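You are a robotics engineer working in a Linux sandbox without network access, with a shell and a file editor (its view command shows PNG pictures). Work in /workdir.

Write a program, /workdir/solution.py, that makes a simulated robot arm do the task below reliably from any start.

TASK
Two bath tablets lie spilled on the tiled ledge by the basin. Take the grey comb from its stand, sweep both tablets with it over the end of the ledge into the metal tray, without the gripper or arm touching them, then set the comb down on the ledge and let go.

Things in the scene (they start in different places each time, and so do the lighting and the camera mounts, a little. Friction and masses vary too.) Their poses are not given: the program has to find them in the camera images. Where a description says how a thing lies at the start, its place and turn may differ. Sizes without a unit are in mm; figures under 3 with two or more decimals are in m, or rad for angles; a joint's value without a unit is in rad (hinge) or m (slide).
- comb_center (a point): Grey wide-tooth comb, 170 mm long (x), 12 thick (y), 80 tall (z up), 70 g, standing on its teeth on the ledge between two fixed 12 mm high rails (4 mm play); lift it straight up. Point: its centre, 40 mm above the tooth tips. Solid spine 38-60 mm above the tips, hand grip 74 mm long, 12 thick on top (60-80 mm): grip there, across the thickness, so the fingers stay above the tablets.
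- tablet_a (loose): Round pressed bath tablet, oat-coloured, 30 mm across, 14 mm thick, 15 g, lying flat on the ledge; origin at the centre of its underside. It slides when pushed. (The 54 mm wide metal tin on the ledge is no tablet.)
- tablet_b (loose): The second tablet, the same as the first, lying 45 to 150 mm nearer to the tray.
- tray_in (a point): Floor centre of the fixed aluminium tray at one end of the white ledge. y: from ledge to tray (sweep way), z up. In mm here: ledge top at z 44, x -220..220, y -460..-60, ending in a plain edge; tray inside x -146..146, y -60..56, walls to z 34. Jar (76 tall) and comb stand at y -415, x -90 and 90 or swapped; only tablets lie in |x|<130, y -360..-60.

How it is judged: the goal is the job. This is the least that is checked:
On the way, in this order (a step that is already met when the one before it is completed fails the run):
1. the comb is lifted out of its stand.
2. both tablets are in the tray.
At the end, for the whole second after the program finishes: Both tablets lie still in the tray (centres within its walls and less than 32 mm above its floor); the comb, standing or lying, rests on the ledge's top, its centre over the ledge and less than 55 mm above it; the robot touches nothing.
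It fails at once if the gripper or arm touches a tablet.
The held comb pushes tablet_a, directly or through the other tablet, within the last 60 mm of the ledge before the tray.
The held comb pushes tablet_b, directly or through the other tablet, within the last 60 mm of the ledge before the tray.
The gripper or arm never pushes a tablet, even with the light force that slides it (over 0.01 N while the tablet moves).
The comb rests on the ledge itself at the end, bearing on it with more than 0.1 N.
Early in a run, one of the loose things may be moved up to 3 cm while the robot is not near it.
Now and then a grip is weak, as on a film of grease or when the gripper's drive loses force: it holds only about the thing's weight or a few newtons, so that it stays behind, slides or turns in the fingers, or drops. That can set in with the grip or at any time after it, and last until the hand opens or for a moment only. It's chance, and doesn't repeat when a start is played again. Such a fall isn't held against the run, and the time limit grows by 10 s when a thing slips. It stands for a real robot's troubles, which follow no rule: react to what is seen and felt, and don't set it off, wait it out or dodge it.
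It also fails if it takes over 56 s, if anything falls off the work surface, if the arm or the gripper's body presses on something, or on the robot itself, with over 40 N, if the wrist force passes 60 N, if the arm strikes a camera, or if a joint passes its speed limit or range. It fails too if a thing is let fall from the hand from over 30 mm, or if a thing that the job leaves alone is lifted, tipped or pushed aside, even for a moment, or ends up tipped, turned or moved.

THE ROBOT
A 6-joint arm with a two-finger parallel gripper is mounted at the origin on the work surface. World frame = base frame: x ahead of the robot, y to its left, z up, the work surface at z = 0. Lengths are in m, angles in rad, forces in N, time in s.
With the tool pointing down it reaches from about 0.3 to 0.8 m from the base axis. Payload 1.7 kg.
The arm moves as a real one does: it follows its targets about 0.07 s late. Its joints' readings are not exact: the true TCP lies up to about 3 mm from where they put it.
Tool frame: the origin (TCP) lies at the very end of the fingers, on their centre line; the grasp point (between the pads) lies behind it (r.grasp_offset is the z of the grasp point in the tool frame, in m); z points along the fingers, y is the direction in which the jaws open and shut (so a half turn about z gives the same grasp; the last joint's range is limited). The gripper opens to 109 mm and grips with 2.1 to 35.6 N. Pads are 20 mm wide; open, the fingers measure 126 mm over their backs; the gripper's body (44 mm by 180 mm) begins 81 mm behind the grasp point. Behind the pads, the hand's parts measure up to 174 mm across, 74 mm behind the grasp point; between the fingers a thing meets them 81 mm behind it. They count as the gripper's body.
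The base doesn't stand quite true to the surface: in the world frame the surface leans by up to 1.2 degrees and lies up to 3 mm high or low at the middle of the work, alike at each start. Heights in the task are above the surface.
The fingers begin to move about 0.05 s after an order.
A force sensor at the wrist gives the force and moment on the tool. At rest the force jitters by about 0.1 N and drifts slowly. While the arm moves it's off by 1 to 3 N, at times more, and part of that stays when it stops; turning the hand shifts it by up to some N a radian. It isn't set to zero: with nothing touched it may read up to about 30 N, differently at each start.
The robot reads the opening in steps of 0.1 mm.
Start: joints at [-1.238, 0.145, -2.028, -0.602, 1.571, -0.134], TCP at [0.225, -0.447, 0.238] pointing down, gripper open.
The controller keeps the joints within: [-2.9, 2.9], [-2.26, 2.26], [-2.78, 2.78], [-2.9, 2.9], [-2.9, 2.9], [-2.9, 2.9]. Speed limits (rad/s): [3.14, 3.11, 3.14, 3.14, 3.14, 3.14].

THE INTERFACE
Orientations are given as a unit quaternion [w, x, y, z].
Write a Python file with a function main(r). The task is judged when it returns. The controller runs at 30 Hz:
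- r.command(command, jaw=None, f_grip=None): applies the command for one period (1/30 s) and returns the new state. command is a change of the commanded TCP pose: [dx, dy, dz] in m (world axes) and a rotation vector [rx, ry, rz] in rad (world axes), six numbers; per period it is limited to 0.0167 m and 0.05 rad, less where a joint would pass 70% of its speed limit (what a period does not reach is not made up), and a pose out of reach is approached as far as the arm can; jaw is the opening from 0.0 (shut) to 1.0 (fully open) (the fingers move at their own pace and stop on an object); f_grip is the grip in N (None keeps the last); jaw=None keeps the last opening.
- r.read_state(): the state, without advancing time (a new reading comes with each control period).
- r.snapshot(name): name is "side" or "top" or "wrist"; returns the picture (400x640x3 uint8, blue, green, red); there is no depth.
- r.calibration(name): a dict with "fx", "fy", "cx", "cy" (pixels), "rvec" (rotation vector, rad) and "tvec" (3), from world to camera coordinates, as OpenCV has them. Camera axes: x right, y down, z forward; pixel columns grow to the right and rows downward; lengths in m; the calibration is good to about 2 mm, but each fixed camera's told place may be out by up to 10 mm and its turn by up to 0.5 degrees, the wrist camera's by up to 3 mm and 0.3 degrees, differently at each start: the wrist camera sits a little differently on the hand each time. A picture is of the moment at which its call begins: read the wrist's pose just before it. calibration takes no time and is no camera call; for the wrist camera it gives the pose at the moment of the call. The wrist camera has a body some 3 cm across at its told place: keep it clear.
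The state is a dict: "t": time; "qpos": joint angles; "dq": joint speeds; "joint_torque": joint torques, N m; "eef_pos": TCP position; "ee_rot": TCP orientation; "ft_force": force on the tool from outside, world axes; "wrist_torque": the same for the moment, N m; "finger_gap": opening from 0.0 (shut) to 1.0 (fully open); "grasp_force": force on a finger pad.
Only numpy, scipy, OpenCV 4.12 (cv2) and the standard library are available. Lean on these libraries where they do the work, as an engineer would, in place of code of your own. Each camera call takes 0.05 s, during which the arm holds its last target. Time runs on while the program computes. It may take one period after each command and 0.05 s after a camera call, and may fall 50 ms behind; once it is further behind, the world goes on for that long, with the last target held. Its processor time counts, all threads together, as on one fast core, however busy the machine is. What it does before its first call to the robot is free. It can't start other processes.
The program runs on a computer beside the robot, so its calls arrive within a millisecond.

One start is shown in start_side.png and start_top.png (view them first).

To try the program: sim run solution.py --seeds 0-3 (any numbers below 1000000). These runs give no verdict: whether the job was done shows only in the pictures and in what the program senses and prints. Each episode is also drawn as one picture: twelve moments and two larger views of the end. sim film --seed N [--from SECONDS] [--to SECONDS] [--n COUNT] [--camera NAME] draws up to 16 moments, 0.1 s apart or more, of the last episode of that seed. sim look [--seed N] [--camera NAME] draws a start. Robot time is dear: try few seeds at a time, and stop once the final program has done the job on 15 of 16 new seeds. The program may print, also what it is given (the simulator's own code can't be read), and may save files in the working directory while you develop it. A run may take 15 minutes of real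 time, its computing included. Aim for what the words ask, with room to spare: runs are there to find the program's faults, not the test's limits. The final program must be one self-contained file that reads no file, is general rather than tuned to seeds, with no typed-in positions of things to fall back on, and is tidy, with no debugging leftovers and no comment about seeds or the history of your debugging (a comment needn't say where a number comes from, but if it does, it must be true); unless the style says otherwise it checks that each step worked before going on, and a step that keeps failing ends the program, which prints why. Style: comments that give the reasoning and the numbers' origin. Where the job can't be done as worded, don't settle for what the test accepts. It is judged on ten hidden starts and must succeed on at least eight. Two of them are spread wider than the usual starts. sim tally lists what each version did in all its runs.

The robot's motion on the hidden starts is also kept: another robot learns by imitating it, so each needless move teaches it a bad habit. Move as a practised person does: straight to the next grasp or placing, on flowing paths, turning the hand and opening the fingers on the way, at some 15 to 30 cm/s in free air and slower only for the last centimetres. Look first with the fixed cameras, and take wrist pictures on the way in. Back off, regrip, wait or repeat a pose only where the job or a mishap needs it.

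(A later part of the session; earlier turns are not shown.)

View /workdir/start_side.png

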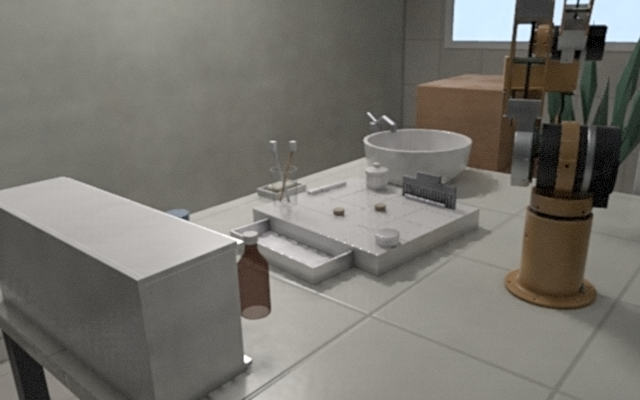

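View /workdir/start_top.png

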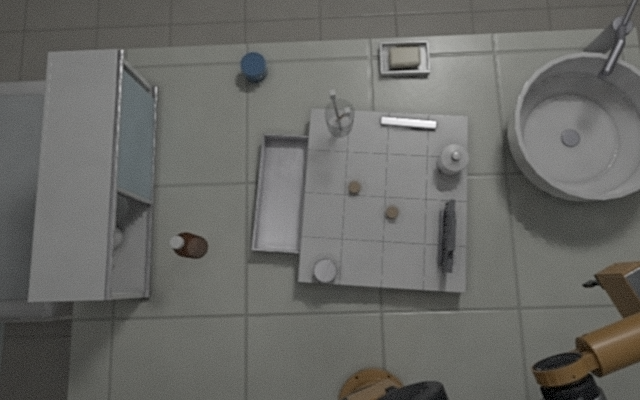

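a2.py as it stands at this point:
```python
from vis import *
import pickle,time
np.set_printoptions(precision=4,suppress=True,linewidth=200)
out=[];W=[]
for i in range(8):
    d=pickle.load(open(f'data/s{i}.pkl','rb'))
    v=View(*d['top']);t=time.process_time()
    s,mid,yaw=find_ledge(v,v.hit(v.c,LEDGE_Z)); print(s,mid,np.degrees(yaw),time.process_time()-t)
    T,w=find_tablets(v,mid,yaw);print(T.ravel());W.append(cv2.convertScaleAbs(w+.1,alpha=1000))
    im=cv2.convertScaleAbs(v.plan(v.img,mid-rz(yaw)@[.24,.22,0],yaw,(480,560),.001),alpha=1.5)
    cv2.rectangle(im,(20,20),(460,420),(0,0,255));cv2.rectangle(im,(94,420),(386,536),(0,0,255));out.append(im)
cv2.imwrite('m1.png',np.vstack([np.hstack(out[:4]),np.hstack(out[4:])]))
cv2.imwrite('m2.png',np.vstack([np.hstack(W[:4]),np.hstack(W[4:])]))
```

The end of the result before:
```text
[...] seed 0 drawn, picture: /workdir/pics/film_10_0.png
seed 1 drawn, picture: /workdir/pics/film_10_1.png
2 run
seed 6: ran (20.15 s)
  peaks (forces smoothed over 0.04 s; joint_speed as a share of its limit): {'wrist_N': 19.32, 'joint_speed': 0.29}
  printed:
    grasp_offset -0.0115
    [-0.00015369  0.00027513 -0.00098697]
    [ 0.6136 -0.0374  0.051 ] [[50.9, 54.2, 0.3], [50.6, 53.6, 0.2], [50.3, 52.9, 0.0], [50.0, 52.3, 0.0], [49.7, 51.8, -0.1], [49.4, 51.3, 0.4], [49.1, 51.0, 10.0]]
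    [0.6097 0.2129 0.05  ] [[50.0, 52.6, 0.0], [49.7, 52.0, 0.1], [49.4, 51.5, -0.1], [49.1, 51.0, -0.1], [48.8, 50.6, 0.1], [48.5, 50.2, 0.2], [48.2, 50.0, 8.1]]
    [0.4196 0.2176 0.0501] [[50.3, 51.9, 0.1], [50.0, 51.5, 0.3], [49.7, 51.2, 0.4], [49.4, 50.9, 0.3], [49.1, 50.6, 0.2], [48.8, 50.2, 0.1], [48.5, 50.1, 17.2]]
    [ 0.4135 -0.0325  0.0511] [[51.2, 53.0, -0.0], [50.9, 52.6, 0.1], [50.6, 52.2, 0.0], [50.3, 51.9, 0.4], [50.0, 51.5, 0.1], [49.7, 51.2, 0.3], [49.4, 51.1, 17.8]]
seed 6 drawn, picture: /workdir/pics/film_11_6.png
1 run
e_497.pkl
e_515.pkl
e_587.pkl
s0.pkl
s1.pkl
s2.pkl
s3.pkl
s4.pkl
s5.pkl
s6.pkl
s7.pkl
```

```bash
cd /workdir; cat > a3.py <<'E'
import pickle,numpy as np,cv2
rows=[]
for n in(587,497,515):
    mid,yaw,log,pics=pickle.load(open(f'data/e_{n}.pkl','rb'))
    rows.append(np.hstack([pics[i][2] for i in(1,3,5)]))
cv2.imwrite('m1.png',np.vstack(rows))
mid,yaw,log,pics=pickle.load(open(f'data/e_587.pkl','rb'))
np.set_printoptions(precision=1,suppress=True,linewidth=200)
for p,s in log[40:260:3]: print('%.2f'%s['t'],p*1e3,(s['eef_pos']-p)*1e3,s['ft_force']-log[0][1]['ft_force'],s['finger_gap'])
P=np.array([[.6775,-.1896,51.9],[.6983,.0599,50.7],[.5095,.0835,50.65],[.4786,-.165,51.9],[.6059,.039,50.8],[.5685,.2864,49.9],[.3795,.2656,50.15],[.407,.0168,50.95],[.6136,-.0374,51.1],[.6097,.2129,50.1],[.4196,.2176,50.2],[.4135,-.0325,51.2]])
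A=np.c_[P[:,0]*0+1,P[:,0]-.55,P[:,1]];c=np.linalg.lstsq(A,P[:,2])[0];print(c.tolist(),A@c-P[:,2])
E
python3 a3.py
```

View /workdir/m1.png

View /workdir/pics/film_10_0.png

```text
1.42 [ 472.9 -340.6  224.1] [-15.2  -7.7   4.2] [-2.3  0.  -1.1] 0.44962309248023535
1.52 [ 499.5 -329.3  222.6] [-14.7  -7.4   4.1] [-1.4  0.9 -0.4] 0.44962309248023535
1.62 [ 525.1 -318.4  221.2] [-14.1  -7.    4. ] [-2.5  0.7  0.5] 0.44962309248023535
1.72 [ 549.5 -308.1  219.9] [-13.2  -6.5   3.9] [-1.8  1.  -0.2] 0.44962309248023535
1.82 [ 572.1 -298.5  218.7] [-12.   -5.9   3.8] [-2.7  0.  -0.8] 0.44962309248023535
1.92 [ 592.7 -289.7  217.6] [-10.7  -5.2   3.6] [-1.7 -0.4  0.3] 0.44962309248023535
2.02 [ 610.9 -282.   216.6] [-9.1 -4.5  3.4] [-2.5 -0.6 -0. ] 0.44962309248023535
2.12 [ 626.4 -275.4  215.7] [-7.4 -3.7  3.2] [-3.1 -0.7  0.5] 0.44962309248023535
2.22 [ 639.  -270.1  215. ] [-5.5 -2.8  3. ] [-3.5 -1.1  0.1] 0.44962309248023535
2.32 [ 648.4 -266.   214.5] [-3.6 -1.9  2.8] [-3.   0.1  0.7] 0.44962309248023535
2.42 [ 654.6 -263.4  214.2] [-1.6 -1.   2.5] [-2.7 -0.5 -0.2] 0.44962309248023535
2.52 [ 657.5 -262.2  214. ] [-0.1 -0.3  1.7] [-3.  -0.9 -0.3] 0.44962309248023535
2.67 [ 657.7 -262.1  214. ] [0.7 0.  1.2] [-3.1 -0.9 -0.1] 0.44962309248023535
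2.77 [ 657.7 -262.1  214. ] [0.5 0.1 1. ] [-3.  -0.6 -0.2] 0.44962309248023535
2.87 [ 657.7 -262.1  214. ] [0.4 0.2 0.9] [-3.2 -0.9 -0.1] 0.44962309248023535
2.97 [ 657.7 -262.1  214. ] [0.4 0.3 0.8] [-3.  -0.7  0.1] 0.44962309248023535
3.12 [ 657.7 -262.1  212.3] [0.4 0.3 2.5] [-2.9 -0.9 -0.1] 0.44962309248023535
3.22 [ 657.7 -262.1  204. ] [0.8 0.  9.4] [-3.2 -1.2  0.9] 0.44962309248023535
3.32 [ 657.7 -262.1  191.9] [ 1.7 -0.4 12.3] [-2.4 -1.9  0.4] 0.44962309248023535
3.42 [ 657.7 -262.1  180.6] [0.6 0.2 8.5] [-3.9 -1.   0.1] 0.44962309248023535
3.52 [ 657.7 -262.1  174.4] [0.1 0.4 3.1] [-2.8 -0.5 -1. ] 0.44962309248023535
3.62 [ 657.7 -262.1  174. ] [-0.1  0.5 -1.1] [-3.2 -0.8 -0.9] 0.44962309248023535
3.72 [ 657.7 -262.1  174. ] [ 0.3  0.3 -0.6] [-3.2 -0.7 -0.1] 0.44962309248023535
3.82 [ 657.7 -262.1  174. ] [ 0.3  0.1 -0.6] [-2.9 -0.7 -0.1] 0.44962309248023535
3.97 [ 657.7 -262.1  172.7] [ 0.3 -0.4  0.9] [-3.1 -0.8 -0.2] 0.44962309248023535
4.07 [ 657.7 -262.1  166.5] [ 0.8 -0.7  7. ] [-3.2 -0.7  0.8] 0.44962309248023535
4.17 [ 657.7 -262.1  157.4] [ 1.2 -0.9 10.9] [-3.1 -1.5  0.6] 0.44962309248023535
4.27 [ 657.7 -262.1  149. ] [ 0.4 -0.5  7.6] [-2.8 -1.3  0.1] 0.44962309248023535
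4.37 [ 657.7 -262.1  144.3] [-0.4 -0.1  2. ] [-3.5 -0.6 -0.9] 0.44962309248023535
4.47 [ 657.7 -262.1  144. ] [-0.5 -0.  -1.3] [-3.1 -0.7 -0.8] 0.44962309248023535
4.57 [ 657.7 -262.1  144. ] [-0.3 -0.1 -1. ] [-2.9 -0.8  0.1] 0.44962309248023535
4.67 [ 657.7 -262.1  144. ] [-0.3 -0.1 -1. ] [-3.1 -1.  -0.2] 0.44962309248023535
4.82 [ 657.9 -260.2  144.2] [-0.6 -2.  -1.3] [-3.1 -0.8 -0.1] 0.44469571612428754
4.92 [ 659.1 -250.8  145.3] [-1.8 -9.8 -2.1] [-3.  -1.8 -0. ] 0.3387571244714102
5.02 [ 661.  -235.3  147.2] [ -2.5 -13.9  -2.3] [-2.7 -2.  -0.4] 0.19955874241588528
5.12 [ 663.3 -216.8  149.4] [ -1.9 -13.6  -1.3] [-3.9 -1.  -0.5] 0.056664828093399525
5.22 [ 665.6 -198.8  151.5] [ -1.1 -11.   -0.1] [-2.2 -1.5  0.1] 0.007391064533921677
5.32 [ 667.3 -185.1  153.1] [-0.4 -6.9  0.7] [-2.7 -0.5 -0.9] 0.0036955322669608385
5.42 [ 668.1 -178.2  153.9] [ 0.3 -2.1  1.1] [-3.2  0.1 -0.6] 0.0036955322669608385
5.52 [ 668.2 -177.8  153.6] [0.6 1.1 1.7] [-3.1 -0.6 -0. ] 0.0036955322669608385
5.62 [ 668.5 -178.2  151.6] [0.7 1.3 4.1] [-3.3 -0.6 -0.1] 0.0036955322669608385
5.72 [ 669.  -178.9  148. ] [1.3 1.6 7.6] [-2.9 -1.   0.4] 0.0036955322669608385
5.82 [ 669.8 -179.8  143. ] [1.  1.5 7.7] [-2.9 -1.   0.5] 0.0036955322669608385
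5.92 [ 670.7 -180.9  136.9] [0.1 1.1 6.1] [-2.8 -1.   0.4] 0.0036955322669608385
6.02 [ 671.7 -182.2  130. ] [-0.4  0.8  5.2] [-3.1 -0.6  0.2] 0.0036955322669608385
6.12 [ 672.7 -183.6  122.8] [-0.7  0.6  4.7] [-3.2 -0.6  0. ] 0.0036955322669608385
6.22 [ 673.7 -184.9  115.7] [-1.2  0.7  4. ] [-3.2 -1.7  0.3] 0.0036955322669608385
6.32 [ 674.7 -186.1  109. ] [-1.8  0.8  2.9] [-3.6 -1.2  0.4] 0.0036955322669608385
6.42 [ 675.5 -187.2  103.2] [-2.3  0.9  1.6] [-3.7 -0.6 -0.6] 0.0036955322669608385
6.52 [ 676.2 -188.    98.6] [-1.5  0.5  1.5] [-3.6 -1.2 -0.3] 0.0036955322669608385
6.62 [ 676.6 -188.6   95.5] [-0.8  0.1  1.4] [-3.1 -0.6 -0.1] 0.0036955322669608385
6.72 [ 676.9 -188.9   94.1] [-0.4 -0.1  0.7] [-3.  -0.9  0. ] 0.0036955322669608385
6.87 [ 676.9 -188.9   92.4] [ 0.  -0.4  2.1] [-3.2 -0.6  0.1] 0.0036955322669608385
6.97 [ 676.9 -188.9   84.5] [ 1.3 -1.   8.7] [-3.3 -0.8  0.7] 0.0036955322669608385
7.07 [ 676.9 -188.9   73. ] [ 2.7 -1.5 12.1] [-3.2 -0.9  0.8] 0.0036955322669608385
7.17 [ 676.9 -188.9   62.3] [ 2.  -1.2  8.8] [-2.9  0.   1.1] 0.0036955322669608385
7.27 [ 676.9 -188.9   56.4] [ 0.1 -0.5  2. ] [-3.5 -0.4 -0.9] 0.0036955322669608385
7.37 [ 676.9 -188.9   56. ] [-0.6 -0.2 -2. ] [-3.2 -0.7 -0.7] 0.0036955322669608385
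7.47 [ 676.9 -188.9   56. ] [-0.3 -0.3 -1.6] [-3.  -1.   0.2] 0.0036955322669608385
7.57 [ 676.9 -188.9   56. ] [-0.3 -0.3 -1.7] [-3.  -0.8 -0.1] 0.0036955322669608385
7.67 [ 676.9 -188.9   55.4] [-0.2 -0.4 -0.7] [-3.  -0.8 -0.2] 0.0036955322669608385
7.77 [ 676.9 -188.9   54.5] [ 0.1 -0.5  0.6] [-3.  -0.7  0. ] 0.0036955322669608385
7.87 [ 676.9 -188.9   53.6] [ 0.3 -0.6  1.6] [-3.  -0.8 -0.1] 0.0036955322669608385
7.97 [ 676.9 -188.9   52.7] [ 0.5 -0.6  2.7] [-3.1 -0.8 -0.1] 0.0036955322669608385
8.07 [ 676.9 -188.9   51.8] [ 0.9 -0.8  4. ] [-3.1 -0.6 -0.1] 0.0036955322669608385
8.17 [ 676.9 -188.9   50.9] [ 1.1 -0.9  4.6] [-3.2 -0.7  0.2] 0.0036955322669608385
8.27 [ 676.9 -188.9   50. ] [ 0.8 -0.7  3.5] [-3.  -0.7 -0.1] 0.0036955322669608385
8.37 [ 676.9 -188.9   49.1] [ 0.6 -0.7  2.7] [-9.3  1.1  7.2] 0.0036955322669608385
8.47 [ 676.9 -188.9   55.7] [ 0.7 -0.7 -3.8] [-8.6  1.2  7.4] 0.0036955322669608385
8.57 [ 676.9 -188.9   71.6] [ -0.9  -0.1 -15.5] [-2.7 -0.9 -2.1] 0.0036955322669608385
8.67 [ 676.9 -188.9   87.4] [ -2.    0.3 -15.2] [-3.  -1.5 -0.8] 0.0036955322669608385
8.77 [ 676.9 -188.9   94. ] [-1.1 -0.  -5.1] [-2.2 -0.7  0.5] 0.0036955322669608385
8.87 [ 677.2 -185.3   94. ] [-0.2 -4.1  1.2] [-3.  -0.8  0.6] 0.0036955322669608385
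8.97 [ 678.1 -174.6   94. ] [ -0.6 -11.4   0.8] [-3.4 -2.6  0.8] 0.0036955322669608385
[51.05238014768333, -0.5254742658208511, -4.21755882403771] [-0.1  0.   0.1 -0.1  0.1 -0.1 -0.1  0.1  0.1  0.   0.   0.1]
```

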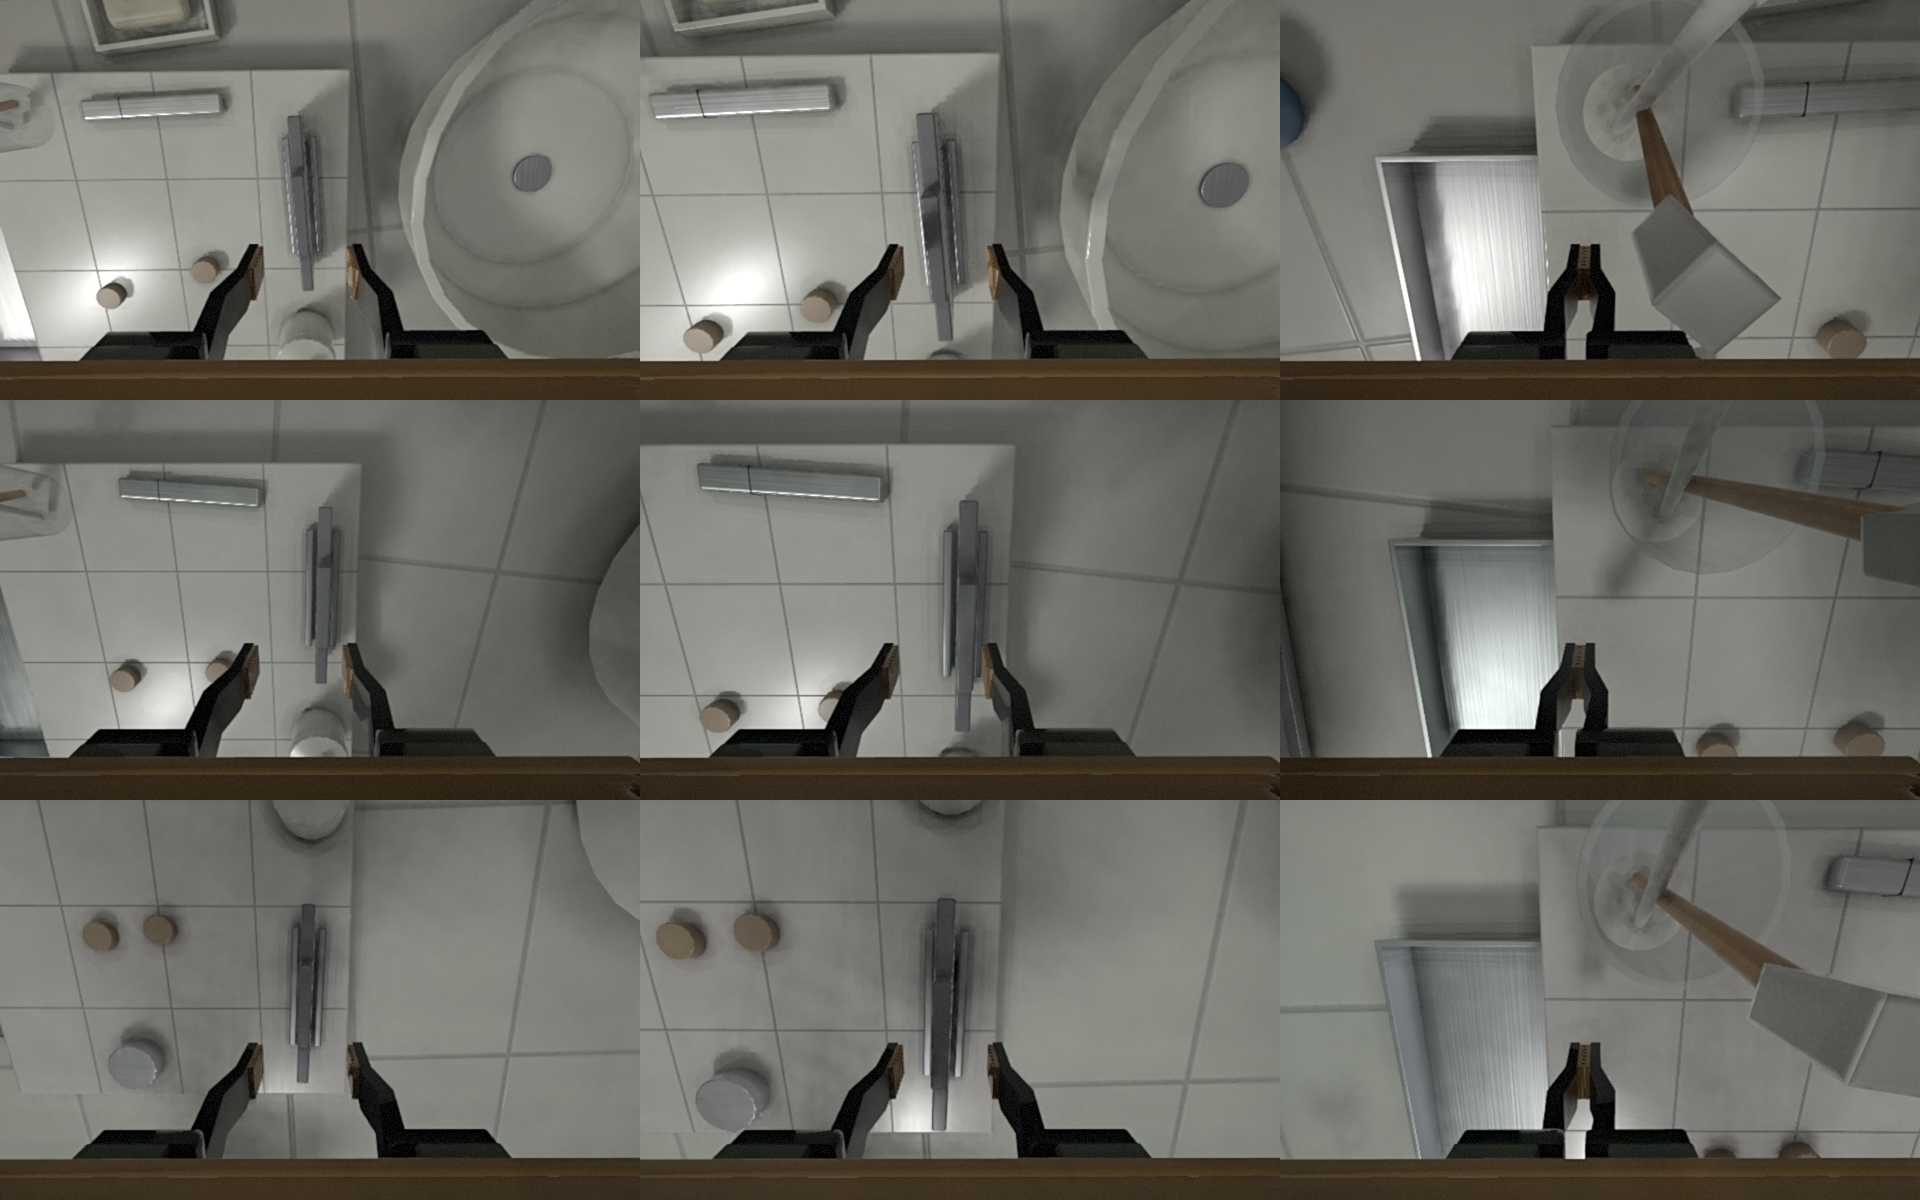

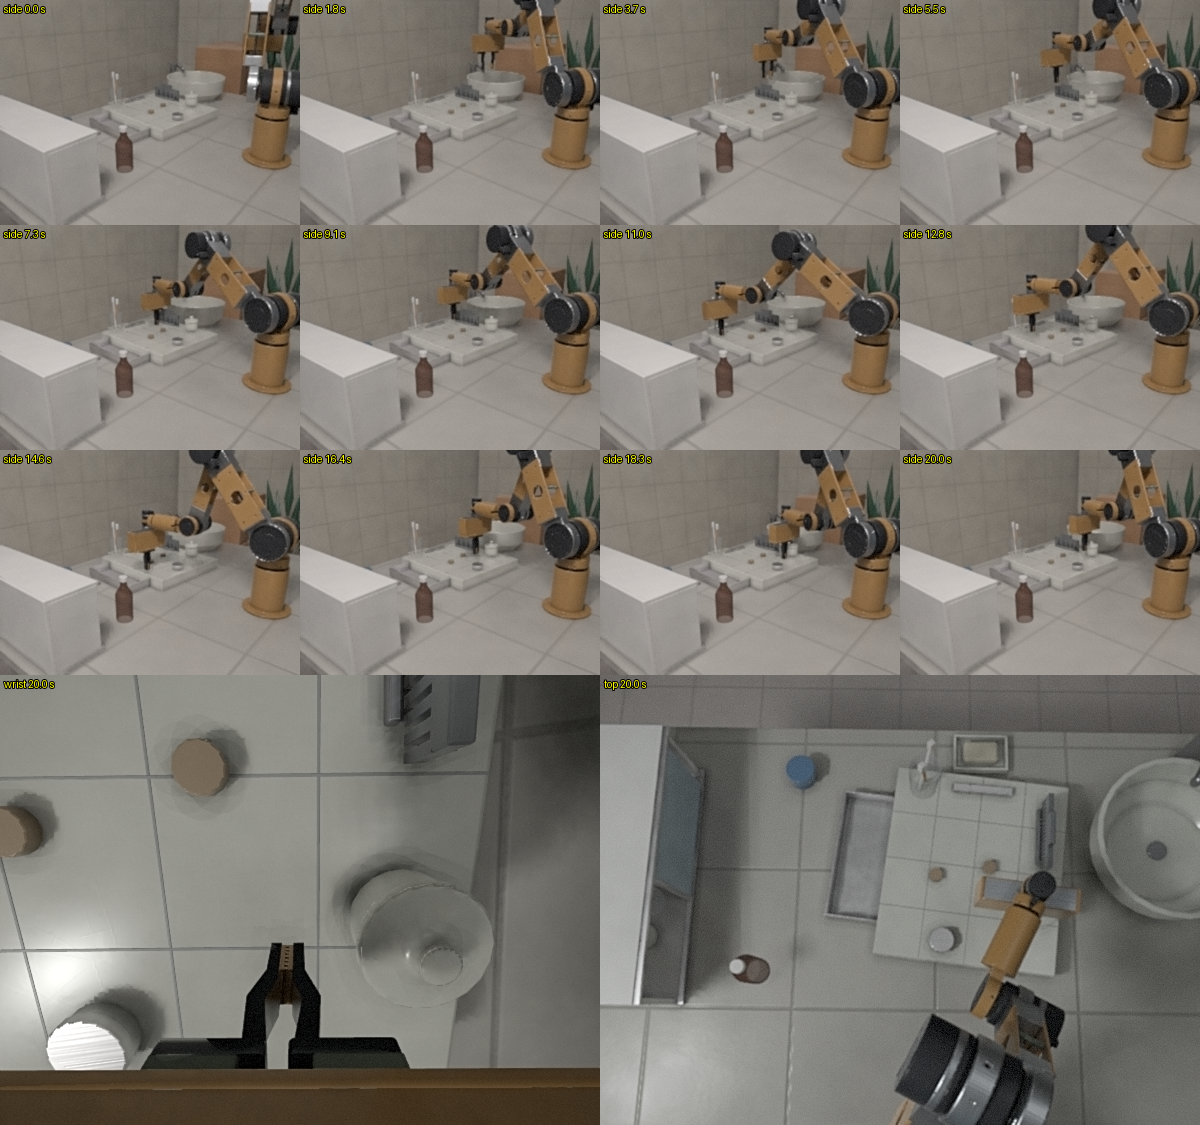

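```bash
cd /workdir; cat > solution.py <<'E'
"""Sweep two bath tablets off the ledge into the tray with the comb.

The top camera finds the ledge, the comb's stand and the tablets. A wrist picture
on the way in then places comb and ledge relative to the hand, and the side
camera, which sees the comb's face, tells whether it stays put in the fingers.

Ledge coordinates are the task's tray coordinates (y is the sweep way), but with
z counted from the ledge's top. Units are m, rad, N and s.
"""
import cv2
import numpy as np
from scipy.spatial.transform import Rotation

cv2.setNumThreads(1)  # the time of all threads is charged, so more gain nothing

# Sizes from the task description.
LEDGE_HALF, LEDGE_BACK, LEDGE_EDGE, LEDGE_HEIGHT = 0.220, -0.460, -0.060, 0.044
TRAY_HALF, TRAY_END = 0.146, 0.056
CLEAR_HALF, CLEAR_BACK = 0.130, -0.360  # the area in which only tablets lie
STAND_X, STAND_Y, RAIL_HEIGHT = 0.090, -0.415, 0.012
COMB_HALF, COMB_THICK, SPINE_TOP = 0.085, 0.012, 0.060
HANDLE_HALF, HANDLE_TOP = 0.037, 0.080
TABLET_RADIUS, TABLET_THICK = 0.015, 0.014
JAW_SPAN, PERIOD, CAMERA_TIME = 0.109, 1 / 30, 0.05

# Read off the pictures: the ledge has 4 x 4 equal tiles.
TILE_X, TILE_Y = 0.110, 0.100
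JAR_RADIUS = 0.035


def ledge_top(p):
    """World height of the ledge's top under p.

    The base's lean is alike at each start, so it was measured once: this plane
    fits twelve fingertip touches on the ledge to about 0.1 mm.
    """
    return 0.0513 - 0.0005 * p[0] - 0.0042 * p[1]


class Failure(Exception):
    """The job cannot go on; the message says why."""


class Mishap(Exception):
    """The comb slipped, was lost or met something; a new grip may mend it."""


# ------------------------------------------------------------------ geometry

class Frame:
    """A rigid frame: origin p and axes R in the world."""

    def __init__(self, p, R=np.eye(3)):
        self.p, self.R = np.array(p, float), R

    @property
    def yaw(self):
        return np.arctan2(self.R[1, 0], self.R[0, 0])

    def world(self, q):
        return self.p + self.R @ q

    def local(self, p):
        return (p - self.p) @ self.R

    def moved(self, shift=(0, 0, 0), turn=0.0):
        """Shifted along its own axes, then turned about its own z."""
        c, s = np.cos(turn), np.sin(turn)
        return Frame(self.world(shift), self.R @ [[c, -s, 0], [s, c, 0], [0, 0, 1]])


def tool_frame(state):
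    return Frame(state["eef_pos"], Rotation.from_quat(np.roll(state["ee_rot"], -1)).as_matrix())


class View:
    """One picture, with the poses of the camera and the tool at its moment."""

    def __init__(self, r, name):
        self.tool = tool_frame(r.read_state())
        c = r.calibration(name)
        self.image = r.snapshot(name)
        self.K = np.array([[c["fx"], 0, c["cx"]], [0, c["fy"], c["cy"]], [0, 0, 1]])
        R = Rotation.from_rotvec(np.ravel(c["rvec"])).as_matrix().T
        self.camera = Frame(-R @ np.ravel(c["tvec"]), R)
        self.grey = cv2.cvtColor(self.image, cv2.COLOR_BGR2GRAY)
        # In log brightness an edge is as strong in shade as in full light.
        self.log = np.log(self.grey.astype(np.float32) + 8)

    def flatten(self, image, plane, low, high, step):
        """The image as it lies on plane's xy, from corner low to corner high."""
        low = np.asarray(low)
        size = np.rint((high - low) / step).astype(int) + 1
        axes = self.camera.R.T @ plane.R[:, :2] * step
        H = self.K @ np.column_stack([axes, self.camera.local(plane.world([*low, 0]))])
        return cv2.warpPerspective(image, H, tuple(size), borderMode=cv2.BORDER_REPLICATE,
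                                   flags=cv2.INTER_LINEAR | cv2.WARP_INVERSE_MAP)


# ---------------------------------------------------------------- perception

class Outline:
    """A flat shape as straight edge pieces of one length, to be found in a view.

    A piece is (axis, x, y, sign): its middle, the axis across it, and whether the
    picture gets lighter (1), darker (-1) or either (0) along that axis.
    """

    def __init__(self, length, pieces):
        self.length, self.pieces = length, pieces
        self.extent = np.abs([p[1:3] for p in pieces]).max(axis=0) + length / 2

    def find(self, view, guess, turns, reach, step, cap):
        """Best (score, frame) within reach (x, y) of guess, over turns in degrees.

        Gradients are capped at cap (log brightness per m) so that one glint
        cannot outvote the rest; the score is 1 if every piece reaches the cap.
        """
        kx, ky = k = np.ceil(np.divide(reach, step)).astype(int)
        nx, ny = n = np.ceil(self.extent / step).astype(int) + k
        run = int(self.length / step) | 1
        best = (-np.inf, guess)
        for turn in np.radians(turns):
            plane = guess.moved(turn=turn)
            flat = view.flatten(view.log, plane, -n * step, n * step, step)
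            slopes = [np.tanh(cv2.blur(cv2.Sobel(flat, -1, *order, scale=1 / (8 * step * cap)), box))
                      for order, box in (((1, 0), (1, run)), ((0, 1), (run, 1)))]
            votes = np.zeros((2 * ky + 1, 2 * kx + 1), np.float32)
            for axis, x, y, sign in self.pieces:
                col, row = nx + round(x / step), ny + round(y / step)
                slope = slopes[axis][row - ky:row + ky + 1, col - kx:col + kx + 1]
                votes += sign * slope if sign else np.abs(slope)
            _, score, _, peak = cv2.minMaxLoc(votes / len(self.pieces))
            if score > best[0]:
                best = (score, plane.moved([*((peak - k) * step), 0]))
        return best


# The ledge's shapes are drawn about its middle, so that a turn does not shift them.
LEDGE_MIDDLE = np.array([0, (LEDGE_BACK + LEDGE_EDGE) / 2, 0])
SIDES, TILES, JOINTS = (-1, 1), (-1.5, -0.5, 0.5, 1.5), (-1, 0, 1)
RIM = ([(0, s * LEDGE_HALF, t * TILE_Y, 0) for s in SIDES for t in TILES]
       + [(1, t * TILE_X, s * 2 * TILE_Y, 0) for s in SIDES for t in TILES])
LEDGE_AND_TRAY = Outline(0.1, RIM
                         + [(0, s * TRAY_HALF, -LEDGE_MIDDLE[1], 0) for s in SIDES]
                         + [(1, x, TRAY_END - LEDGE_MIDDLE[1], 0) for x in (-0.1, 0, 0.1)])
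# A grout line is dark: two opposite edges, 2 mm to either side of it.
LEDGE_AND_GROUT = Outline(0.1, RIM + [
    piece for j in JOINTS for t in TILES for s in SIDES
    for piece in ((0, j * TILE_X + s * 0.002, t * TILE_Y, s),
                  (1, t * TILE_X, j * TILE_Y + s * 0.002, s))])
# The top of the spine from above. Only its ends stand clear of the rails, dark on
# the white ledge; the end edges count thrice, as they alone fix it lengthwise.
COMB_FROM_ABOVE = Outline(0.01, 3 * [(0, s * COMB_HALF, 0, s) for s in SIDES] + [
    (1, e * x, s * COMB_THICK / 2, s) for e in SIDES for s in SIDES for x in (0.06, 0.07, 0.08)])


def find_ledge(top):
    """The ledge's frame as the top camera sees it, searched around the image centre."""
    eye, axis = top.camera.p, top.camera.R[:, 2]
    middle = Frame(eye + axis * (ledge_top(eye) - eye[2]) / axis[2])
    _, middle = LEDGE_AND_TRAY.find(top, middle, np.arange(-44, 45, 2), (0.25, 0.3), 0.005, 12)
    middle.p[2] = ledge_top(middle.p)
    score, middle = LEDGE_AND_TRAY.find(top, middle, np.linspace(-1.5, 1.5, 11), (0.01, 0.01), 0.002, 20)
    log('ledge',score)
    if score < 0.45:
        raise Failure("the top camera does not show the ledge")
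    return middle.moved(-LEDGE_MIDDLE)


def find_stand_side(top, ledge):
    """Sign of the stand's x: the comb is a long dark bar, the jar round and white."""
    def darkest_bar(side):
        plane = ledge.moved([side * STAND_X, STAND_Y, SPINE_TOP / 2])
        flat = top.flatten(top.log, plane, (-0.07, -0.06), (0.07, 0.06), 0.002)
        # Rows within 20 mm of the stand's line, against the open ledge before them.
        contrast = np.median(flat[50:], axis=0) - cv2.blur(flat, (3, 7))[20:41].min(axis=0)
        log('bar',side,np.percentile(contrast, 25))
        return np.percentile(contrast, 25)
    return max(SIDES, key=darkest_bar)


def centre_on_fingers(wrist):
    """Take out the wrist camera's sideways error, which may exceed the rails' play.

    The backs of the two black fingertips lie evenly about the tool's centre line.
    """
    u, v, depth = wrist.K @ wrist.camera.local(wrist.tool.world([0.01, 0, -0.01]))
    u, row = u / depth, round(v / depth)
    black = np.flatnonzero(wrist.grey[row - 3:row + 4].mean(axis=0) < 35)
    black = black[np.abs(black - u) < 0.07 * wrist.K[0, 0] / depth]  # the open hand's half width
    if len(black):
        error = ((black[0] + black[-1]) / 2 - u) * depth / wrist.K[0, 0]
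        log('finger',error*1e3)
        if abs(error) < 0.005:  # more than the camera can be out by: not the fingers
            wrist.camera = wrist.camera.moved([-error, 0, 0])


def refine_ledge(wrist, ledge):
    """The ledge relative to the hand; the top camera may have it 2 cm out."""
    score, middle = LEDGE_AND_GROUT.find(wrist, ledge.moved(LEDGE_MIDDLE), (-0.8, -0.4, 0, 0.4, 0.8),
                                         (0.026, 0.026), 0.002, 30)
    log('refine',score,ledge.local(middle.moved(-LEDGE_MIDDLE).p)*1e3,np.degrees(middle.yaw-ledge.yaw))
    if score < 0.1:
        raise Failure("the wrist camera does not show the ledge where the top camera did")
    return middle.moved(-LEDGE_MIDDLE)


def find_standing_comb(wrist, guess, turn, reach):
    """Frame at the tooth tips of the upright comb near guess, or None."""
    up = np.array([0, 0, SPINE_TOP])
    _, spine = COMB_FROM_ABOVE.find(wrist, guess.moved(up), np.arange(-turn, turn + 1), reach, 0.001, 100)
    score, spine = COMB_FROM_ABOVE.find(wrist, spine, np.linspace(-1, 1, 9), (0.002, 0.002), 0.0005, 150)
    log('comb',score,guess.local(spine.p)*1e3,np.degrees(spine.yaw-guess.yaw))
    return spine.moved(-up) if score > 0.45 else None


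def find_tablets(view, ledge, low, high, floor):
    """Ledge (x, y) of up to two tablets lying at height floor between two corners.

    Only the tablets are warm-coloured there, so a disc is compared with the ring
    around it, which cancels the tint of the light.
    """
    step, pad = 0.002, 14
    plane = ledge.moved([0, 0, floor + 0.8 * TABLET_THICK])  # mostly the top is seen
    flat = view.flatten(view.image, plane, np.subtract(low, pad * step), np.add(high, pad * step), step)
    blue, _, red = cv2.split(flat.astype(np.float32) + 4)
    radius = np.hypot(*np.mgrid[-pad:pad + 1, -pad:pad + 1]) * step
    disc, ring = radius < TABLET_RADIUS - step, (radius > 0.02) & (radius < pad * step)
    warmth = cv2.filter2D((red - blue) / (red + blue), -1, disc / disc.sum() - ring / ring.sum())
    warmth = warmth[pad:-pad, pad:-pad].copy()
    found = []
    for _ in range(2):
        _, score, _, peak = cv2.minMaxLoc(warmth)
        log('tab',floor,score,(low + np.multiply(peak, step))*1e3)
        if score > 0.045:  # tablets measured 0.07 to 0.11, all else under 0.03
            found.append(low + np.multiply(peak, step))
        cv2.circle(warmth, peak, round(1.6 * TABLET_RADIUS / step), 0, -1)
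    return found

def log(*a): print(*[np.round(x,3) if not isinstance(x,str) else x for x in a])
E
cat > off.py <<'E'
from solution import *
import pickle,time
class Fake:
    def __init__(s,st,c,im): s.a=(st,c,im)
    def read_state(s): return s.a[0]
    def calibration(s,n): return s.a[1]
    def snapshot(s,n): return s.a[2]
def V(st,c,im): return View(Fake(st,c,im),'')
def proj(v,p):
    q=v.K@v.camera.local(p);return q[:2]/q[2]
E
cat > a4.py <<'E'
from off import *
L={}
for i in range(8):
    d=pickle.load(open(f'data/s{i}.pkl','rb'));v=V(d['s'],*d['top']);t=time.process_time()
    l=find_ledge(v);L[i]=(l,find_stand_side(v,l));print(i,l.p,l.yaw,time.process_time()-t)
out=[]
for i,n in((0,587),(1,497),(6,515)):
    pics=pickle.load(open(f'data/e_{n}.pkl','rb'))[3];print('--')
    for p in pics[:4]:
        t=time.process_time();w=V(*p);centre_on_fingers(w);l=refine_ledge(w,L[i][0]);c=find_standing_comb(w,l.moved([L[i][1]*.09,-.415,0]),16,(.045,.025));print(c.p,time.process_time()-t)
    im=cv2.resize(w.image,None,fx=3,fy=3)
    for h,z in((.085,.06),(.037,.08)):
        cv2.polylines(im,[np.int32([proj(w,c.world([a*h,b*.006,z]))*3+1.5 for a,b in((1,1),(1,-1),(-1,-1),(-1,1))])],True,(0,0,255))
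    out.append(im[250:1100,650:1200])
cv2.imwrite('m1.png',np.hstack(out))
E
python3 a4.py
```

View /workdir/m1.png

```text
ledge 0.964
bar -1 0.027
bar 1 0.683
0 [0.61502796 0.16159915 0.05142197] -0.12042771838760875 0.10082024199999995
ledge 0.947
bar -1 0.032
bar 1 0.629
1 [0.4675196  0.36662462 0.0505874 ] 0.10995574287564278 0.09514542299999995
ledge 0.867
bar -1 0.026
bar 1 0.657
2 [0.57893479 0.25576172 0.05103649] -0.09948376736367678 0.09806412200000003
ledge 0.828
bar -1 0.05
bar 1 0.585
3 [0.50856156 0.19081369 0.05132322] 0.024434609527920616 0.09632022299999998
ledge 0.868
bar -1 0.103
bar 1 0.762
4 [0.59174601 0.2038588  0.05126444] -0.10995574287564278 0.09686064799999983
ledge 0.874
bar -1 0.682
bar 1 0.03
5 [0.57518218 0.33058052 0.05072226] -0.059341194567807204 0.09790641699999991
ledge 0.863
bar -1 0.39
bar 1 0.106
6 [0.52244551 0.30548026 0.05085039] -0.0296705972839036 0.09523142499999993
ledge 0.822
bar -1 0.087
bar 1 0.536
7 [0.52569568 0.35920383 0.05065222] -0.06108652381980153 0.09956278100000016
--
finger 3.485
refine 0.551 [-5.843  3.966  0.   ] 0.4
comb 0.735 [ 2.318  3.622 60.   ] 3.5
[ 0.65485899 -0.25294634  0.05142197] 0.03720167400000007
finger 3.209
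refine 0.56 [-5.843  3.966  0.   ] 0.4
comb 0.726 [ 2.34   3.122 60.   ] 3.5
[ 0.65482411 -0.25344516  0.05142197] 0.03933855500000005
finger 3.487
refine 0.504 [-3.843  3.98   0.   ] 0.4
comb 0.849 [ 0.342  3.02  60.   ] 3.25
[ 0.6548151  -0.25354729  0.05142197] 0.038484556999999864
finger 3.483
refine 0.461 [-3.843  3.98   0.   ] 0.4
comb 0.871 [ 0.842  3.048 60.   ] 3.25
[ 0.6553143  -0.25357564  0.05142197] 0.04010995199999989
--
finger -0.098
refine 0.589 [  4. -12.   0.] 0.0
comb 0.579 [ 0.524 -1.489 60.   ] 0.75
[ 0.60849258 -0.0489041   0.0505874 ] 0.03978537500000012
finger 0.177
refine 0.604 [  2. -10.   0.] 0.0
comb 0.615 [ 2.552 -2.954 60.   ] 0.75
[ 0.60846174 -0.04836909  0.0505874 ] 0.03544855999999985
finger 0.177
refine 0.511 [  4. -10.   0.] 0.0
comb 0.611 [ 0.552 -2.989 60.   ] 0.75
[ 0.60846588 -0.04840375  0.0505874 ] 0.037662263000000085
finger 0.176
refine 0.507 [  4. -10.   0.] 0.0
comb 0.6 [ 1.057 -3.482 60.   ] 0.5
[ 0.6090213  -0.04883886  0.0505874 ] 0.039482536999999596
--
finger 2.658
refine 0.486 [0. 2. 0.] 0.0
comb 0.762 [ 6.548  1.272 60.   ] -2.0
[ 0.42681621 -0.10359058  0.05085039] 0.03529961900000034
finger 2.659
refine 0.494 [0. 2. 0.] 0.0
comb 0.712 [ 6.551  1.274 60.   ] -2.25
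[ 0.42681853 -0.10358855  0.05085039] 0.04027514700000001
finger 2.658
refine 0.444 [0. 2. 0.] 0.0
comb 0.803 [ 6.55  1.27 60.  ] -2.25
[ 0.42681824 -0.10359291  0.05085039] 0.03821907300000005
finger 2.656
refine 0.457 [0. 2. 0.] 0.0
comb 0.791 [ 6.531  0.775 60.   ] -2.25
[ 0.42678409 -0.10408737  0.05085039] 0.039280380000000115
```

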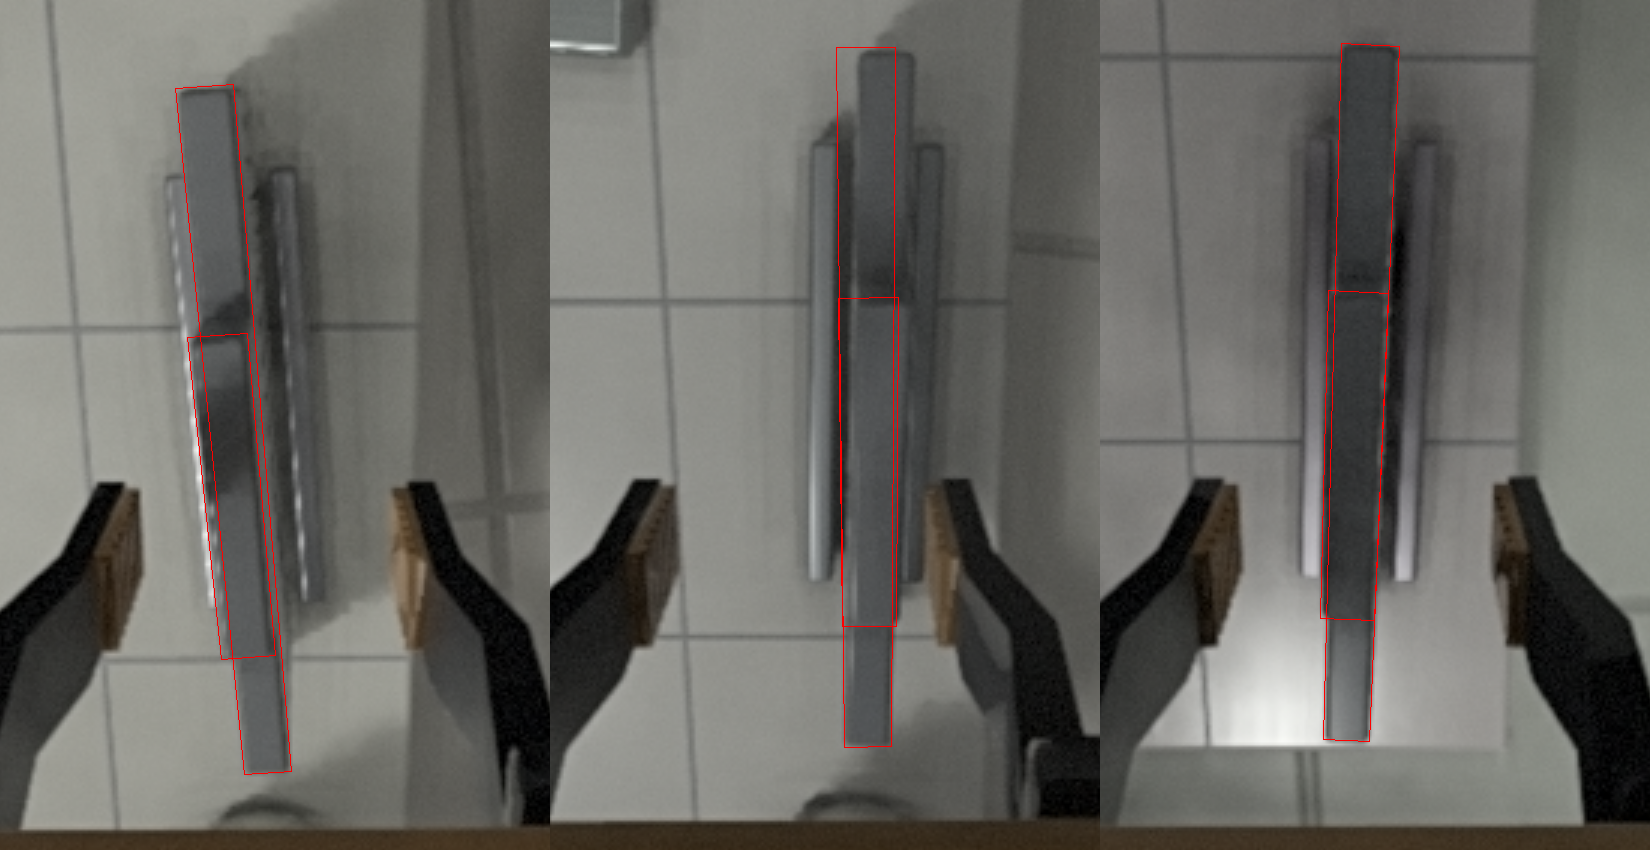

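```bash
cd /workdir; cat > a5.py <<'E'
from off import *
d=pickle.load(open(f'data/s1.pkl','rb'));l=find_ledge(V(d['s'],*d['top']))
p=pickle.load(open(f'data/e_497.pkl','rb'))[3][3]
w=V(*p);l=refine_ledge(w,l);g=l.moved([.09,-.415,.06])
for t in np.arange(-3,3,.5):
    s,f=COMB_FROM_ABOVE.find(w,g,[t],(.045,.025),.001,100);print(t,s,g.local(f.p))
im=w.flatten(w.image,g,(-.1,-.025),(.1,.025),.000125);cv2.imwrite('m1.png',cv2.convertScaleAbs(im,alpha=1.6))
print(w.grey[110,312:345]);print(w.grey[95:110,328])
E
python3 a5.py
```

View /workdir/m1.png

```text
ledge 0.947
refine 0.488 [  4. -10.   0.] 0.0
-3.0 0.5376843214035034 [ 0.00057994 -0.00804137  0.        ]
-2.5 0.600729763507843 [ 0.00069371 -0.00703696  0.        ]
-2.0 0.6143618822097778 [ 0.00075509 -0.00703064  0.        ]
-1.5 0.6749104261398315 [ 0.0008426  -0.00602412  0.        ]
-1.0 0.6435805559158325 [ 0.00089513 -0.00601654  0.        ]
-0.5 0.5021801590919495 [ 0.0009476 -0.0060085  0.       ]
0.0 0.6016240119934082 [ 0.001 -0.004  0.   ]
0.5 0.6507612466812134 [ 0.00103487 -0.00399112  0.        ]
1.0 0.6431390643119812 [ 0.0010522  -0.00298209  0.        ]
1.5 0.6075889468193054 [ 0.00107819 -0.0029728   0.        ]
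2.0 0.5452223420143127 [ 0.00106919 -0.00196388  0.        ]
2.5 0.4757272005081177 [ 0.00104267 -0.00095543  0.        ]
[125 125 124 127 127 130 122  92  79  77  81  81  80  79  81  77  78  81
  79  78  78  80  75  72  69  62  82  93  93  89  94  91  93]
[ 95  99 100  99  94  77  63  75  82  83  78  77  78  81  81]
```

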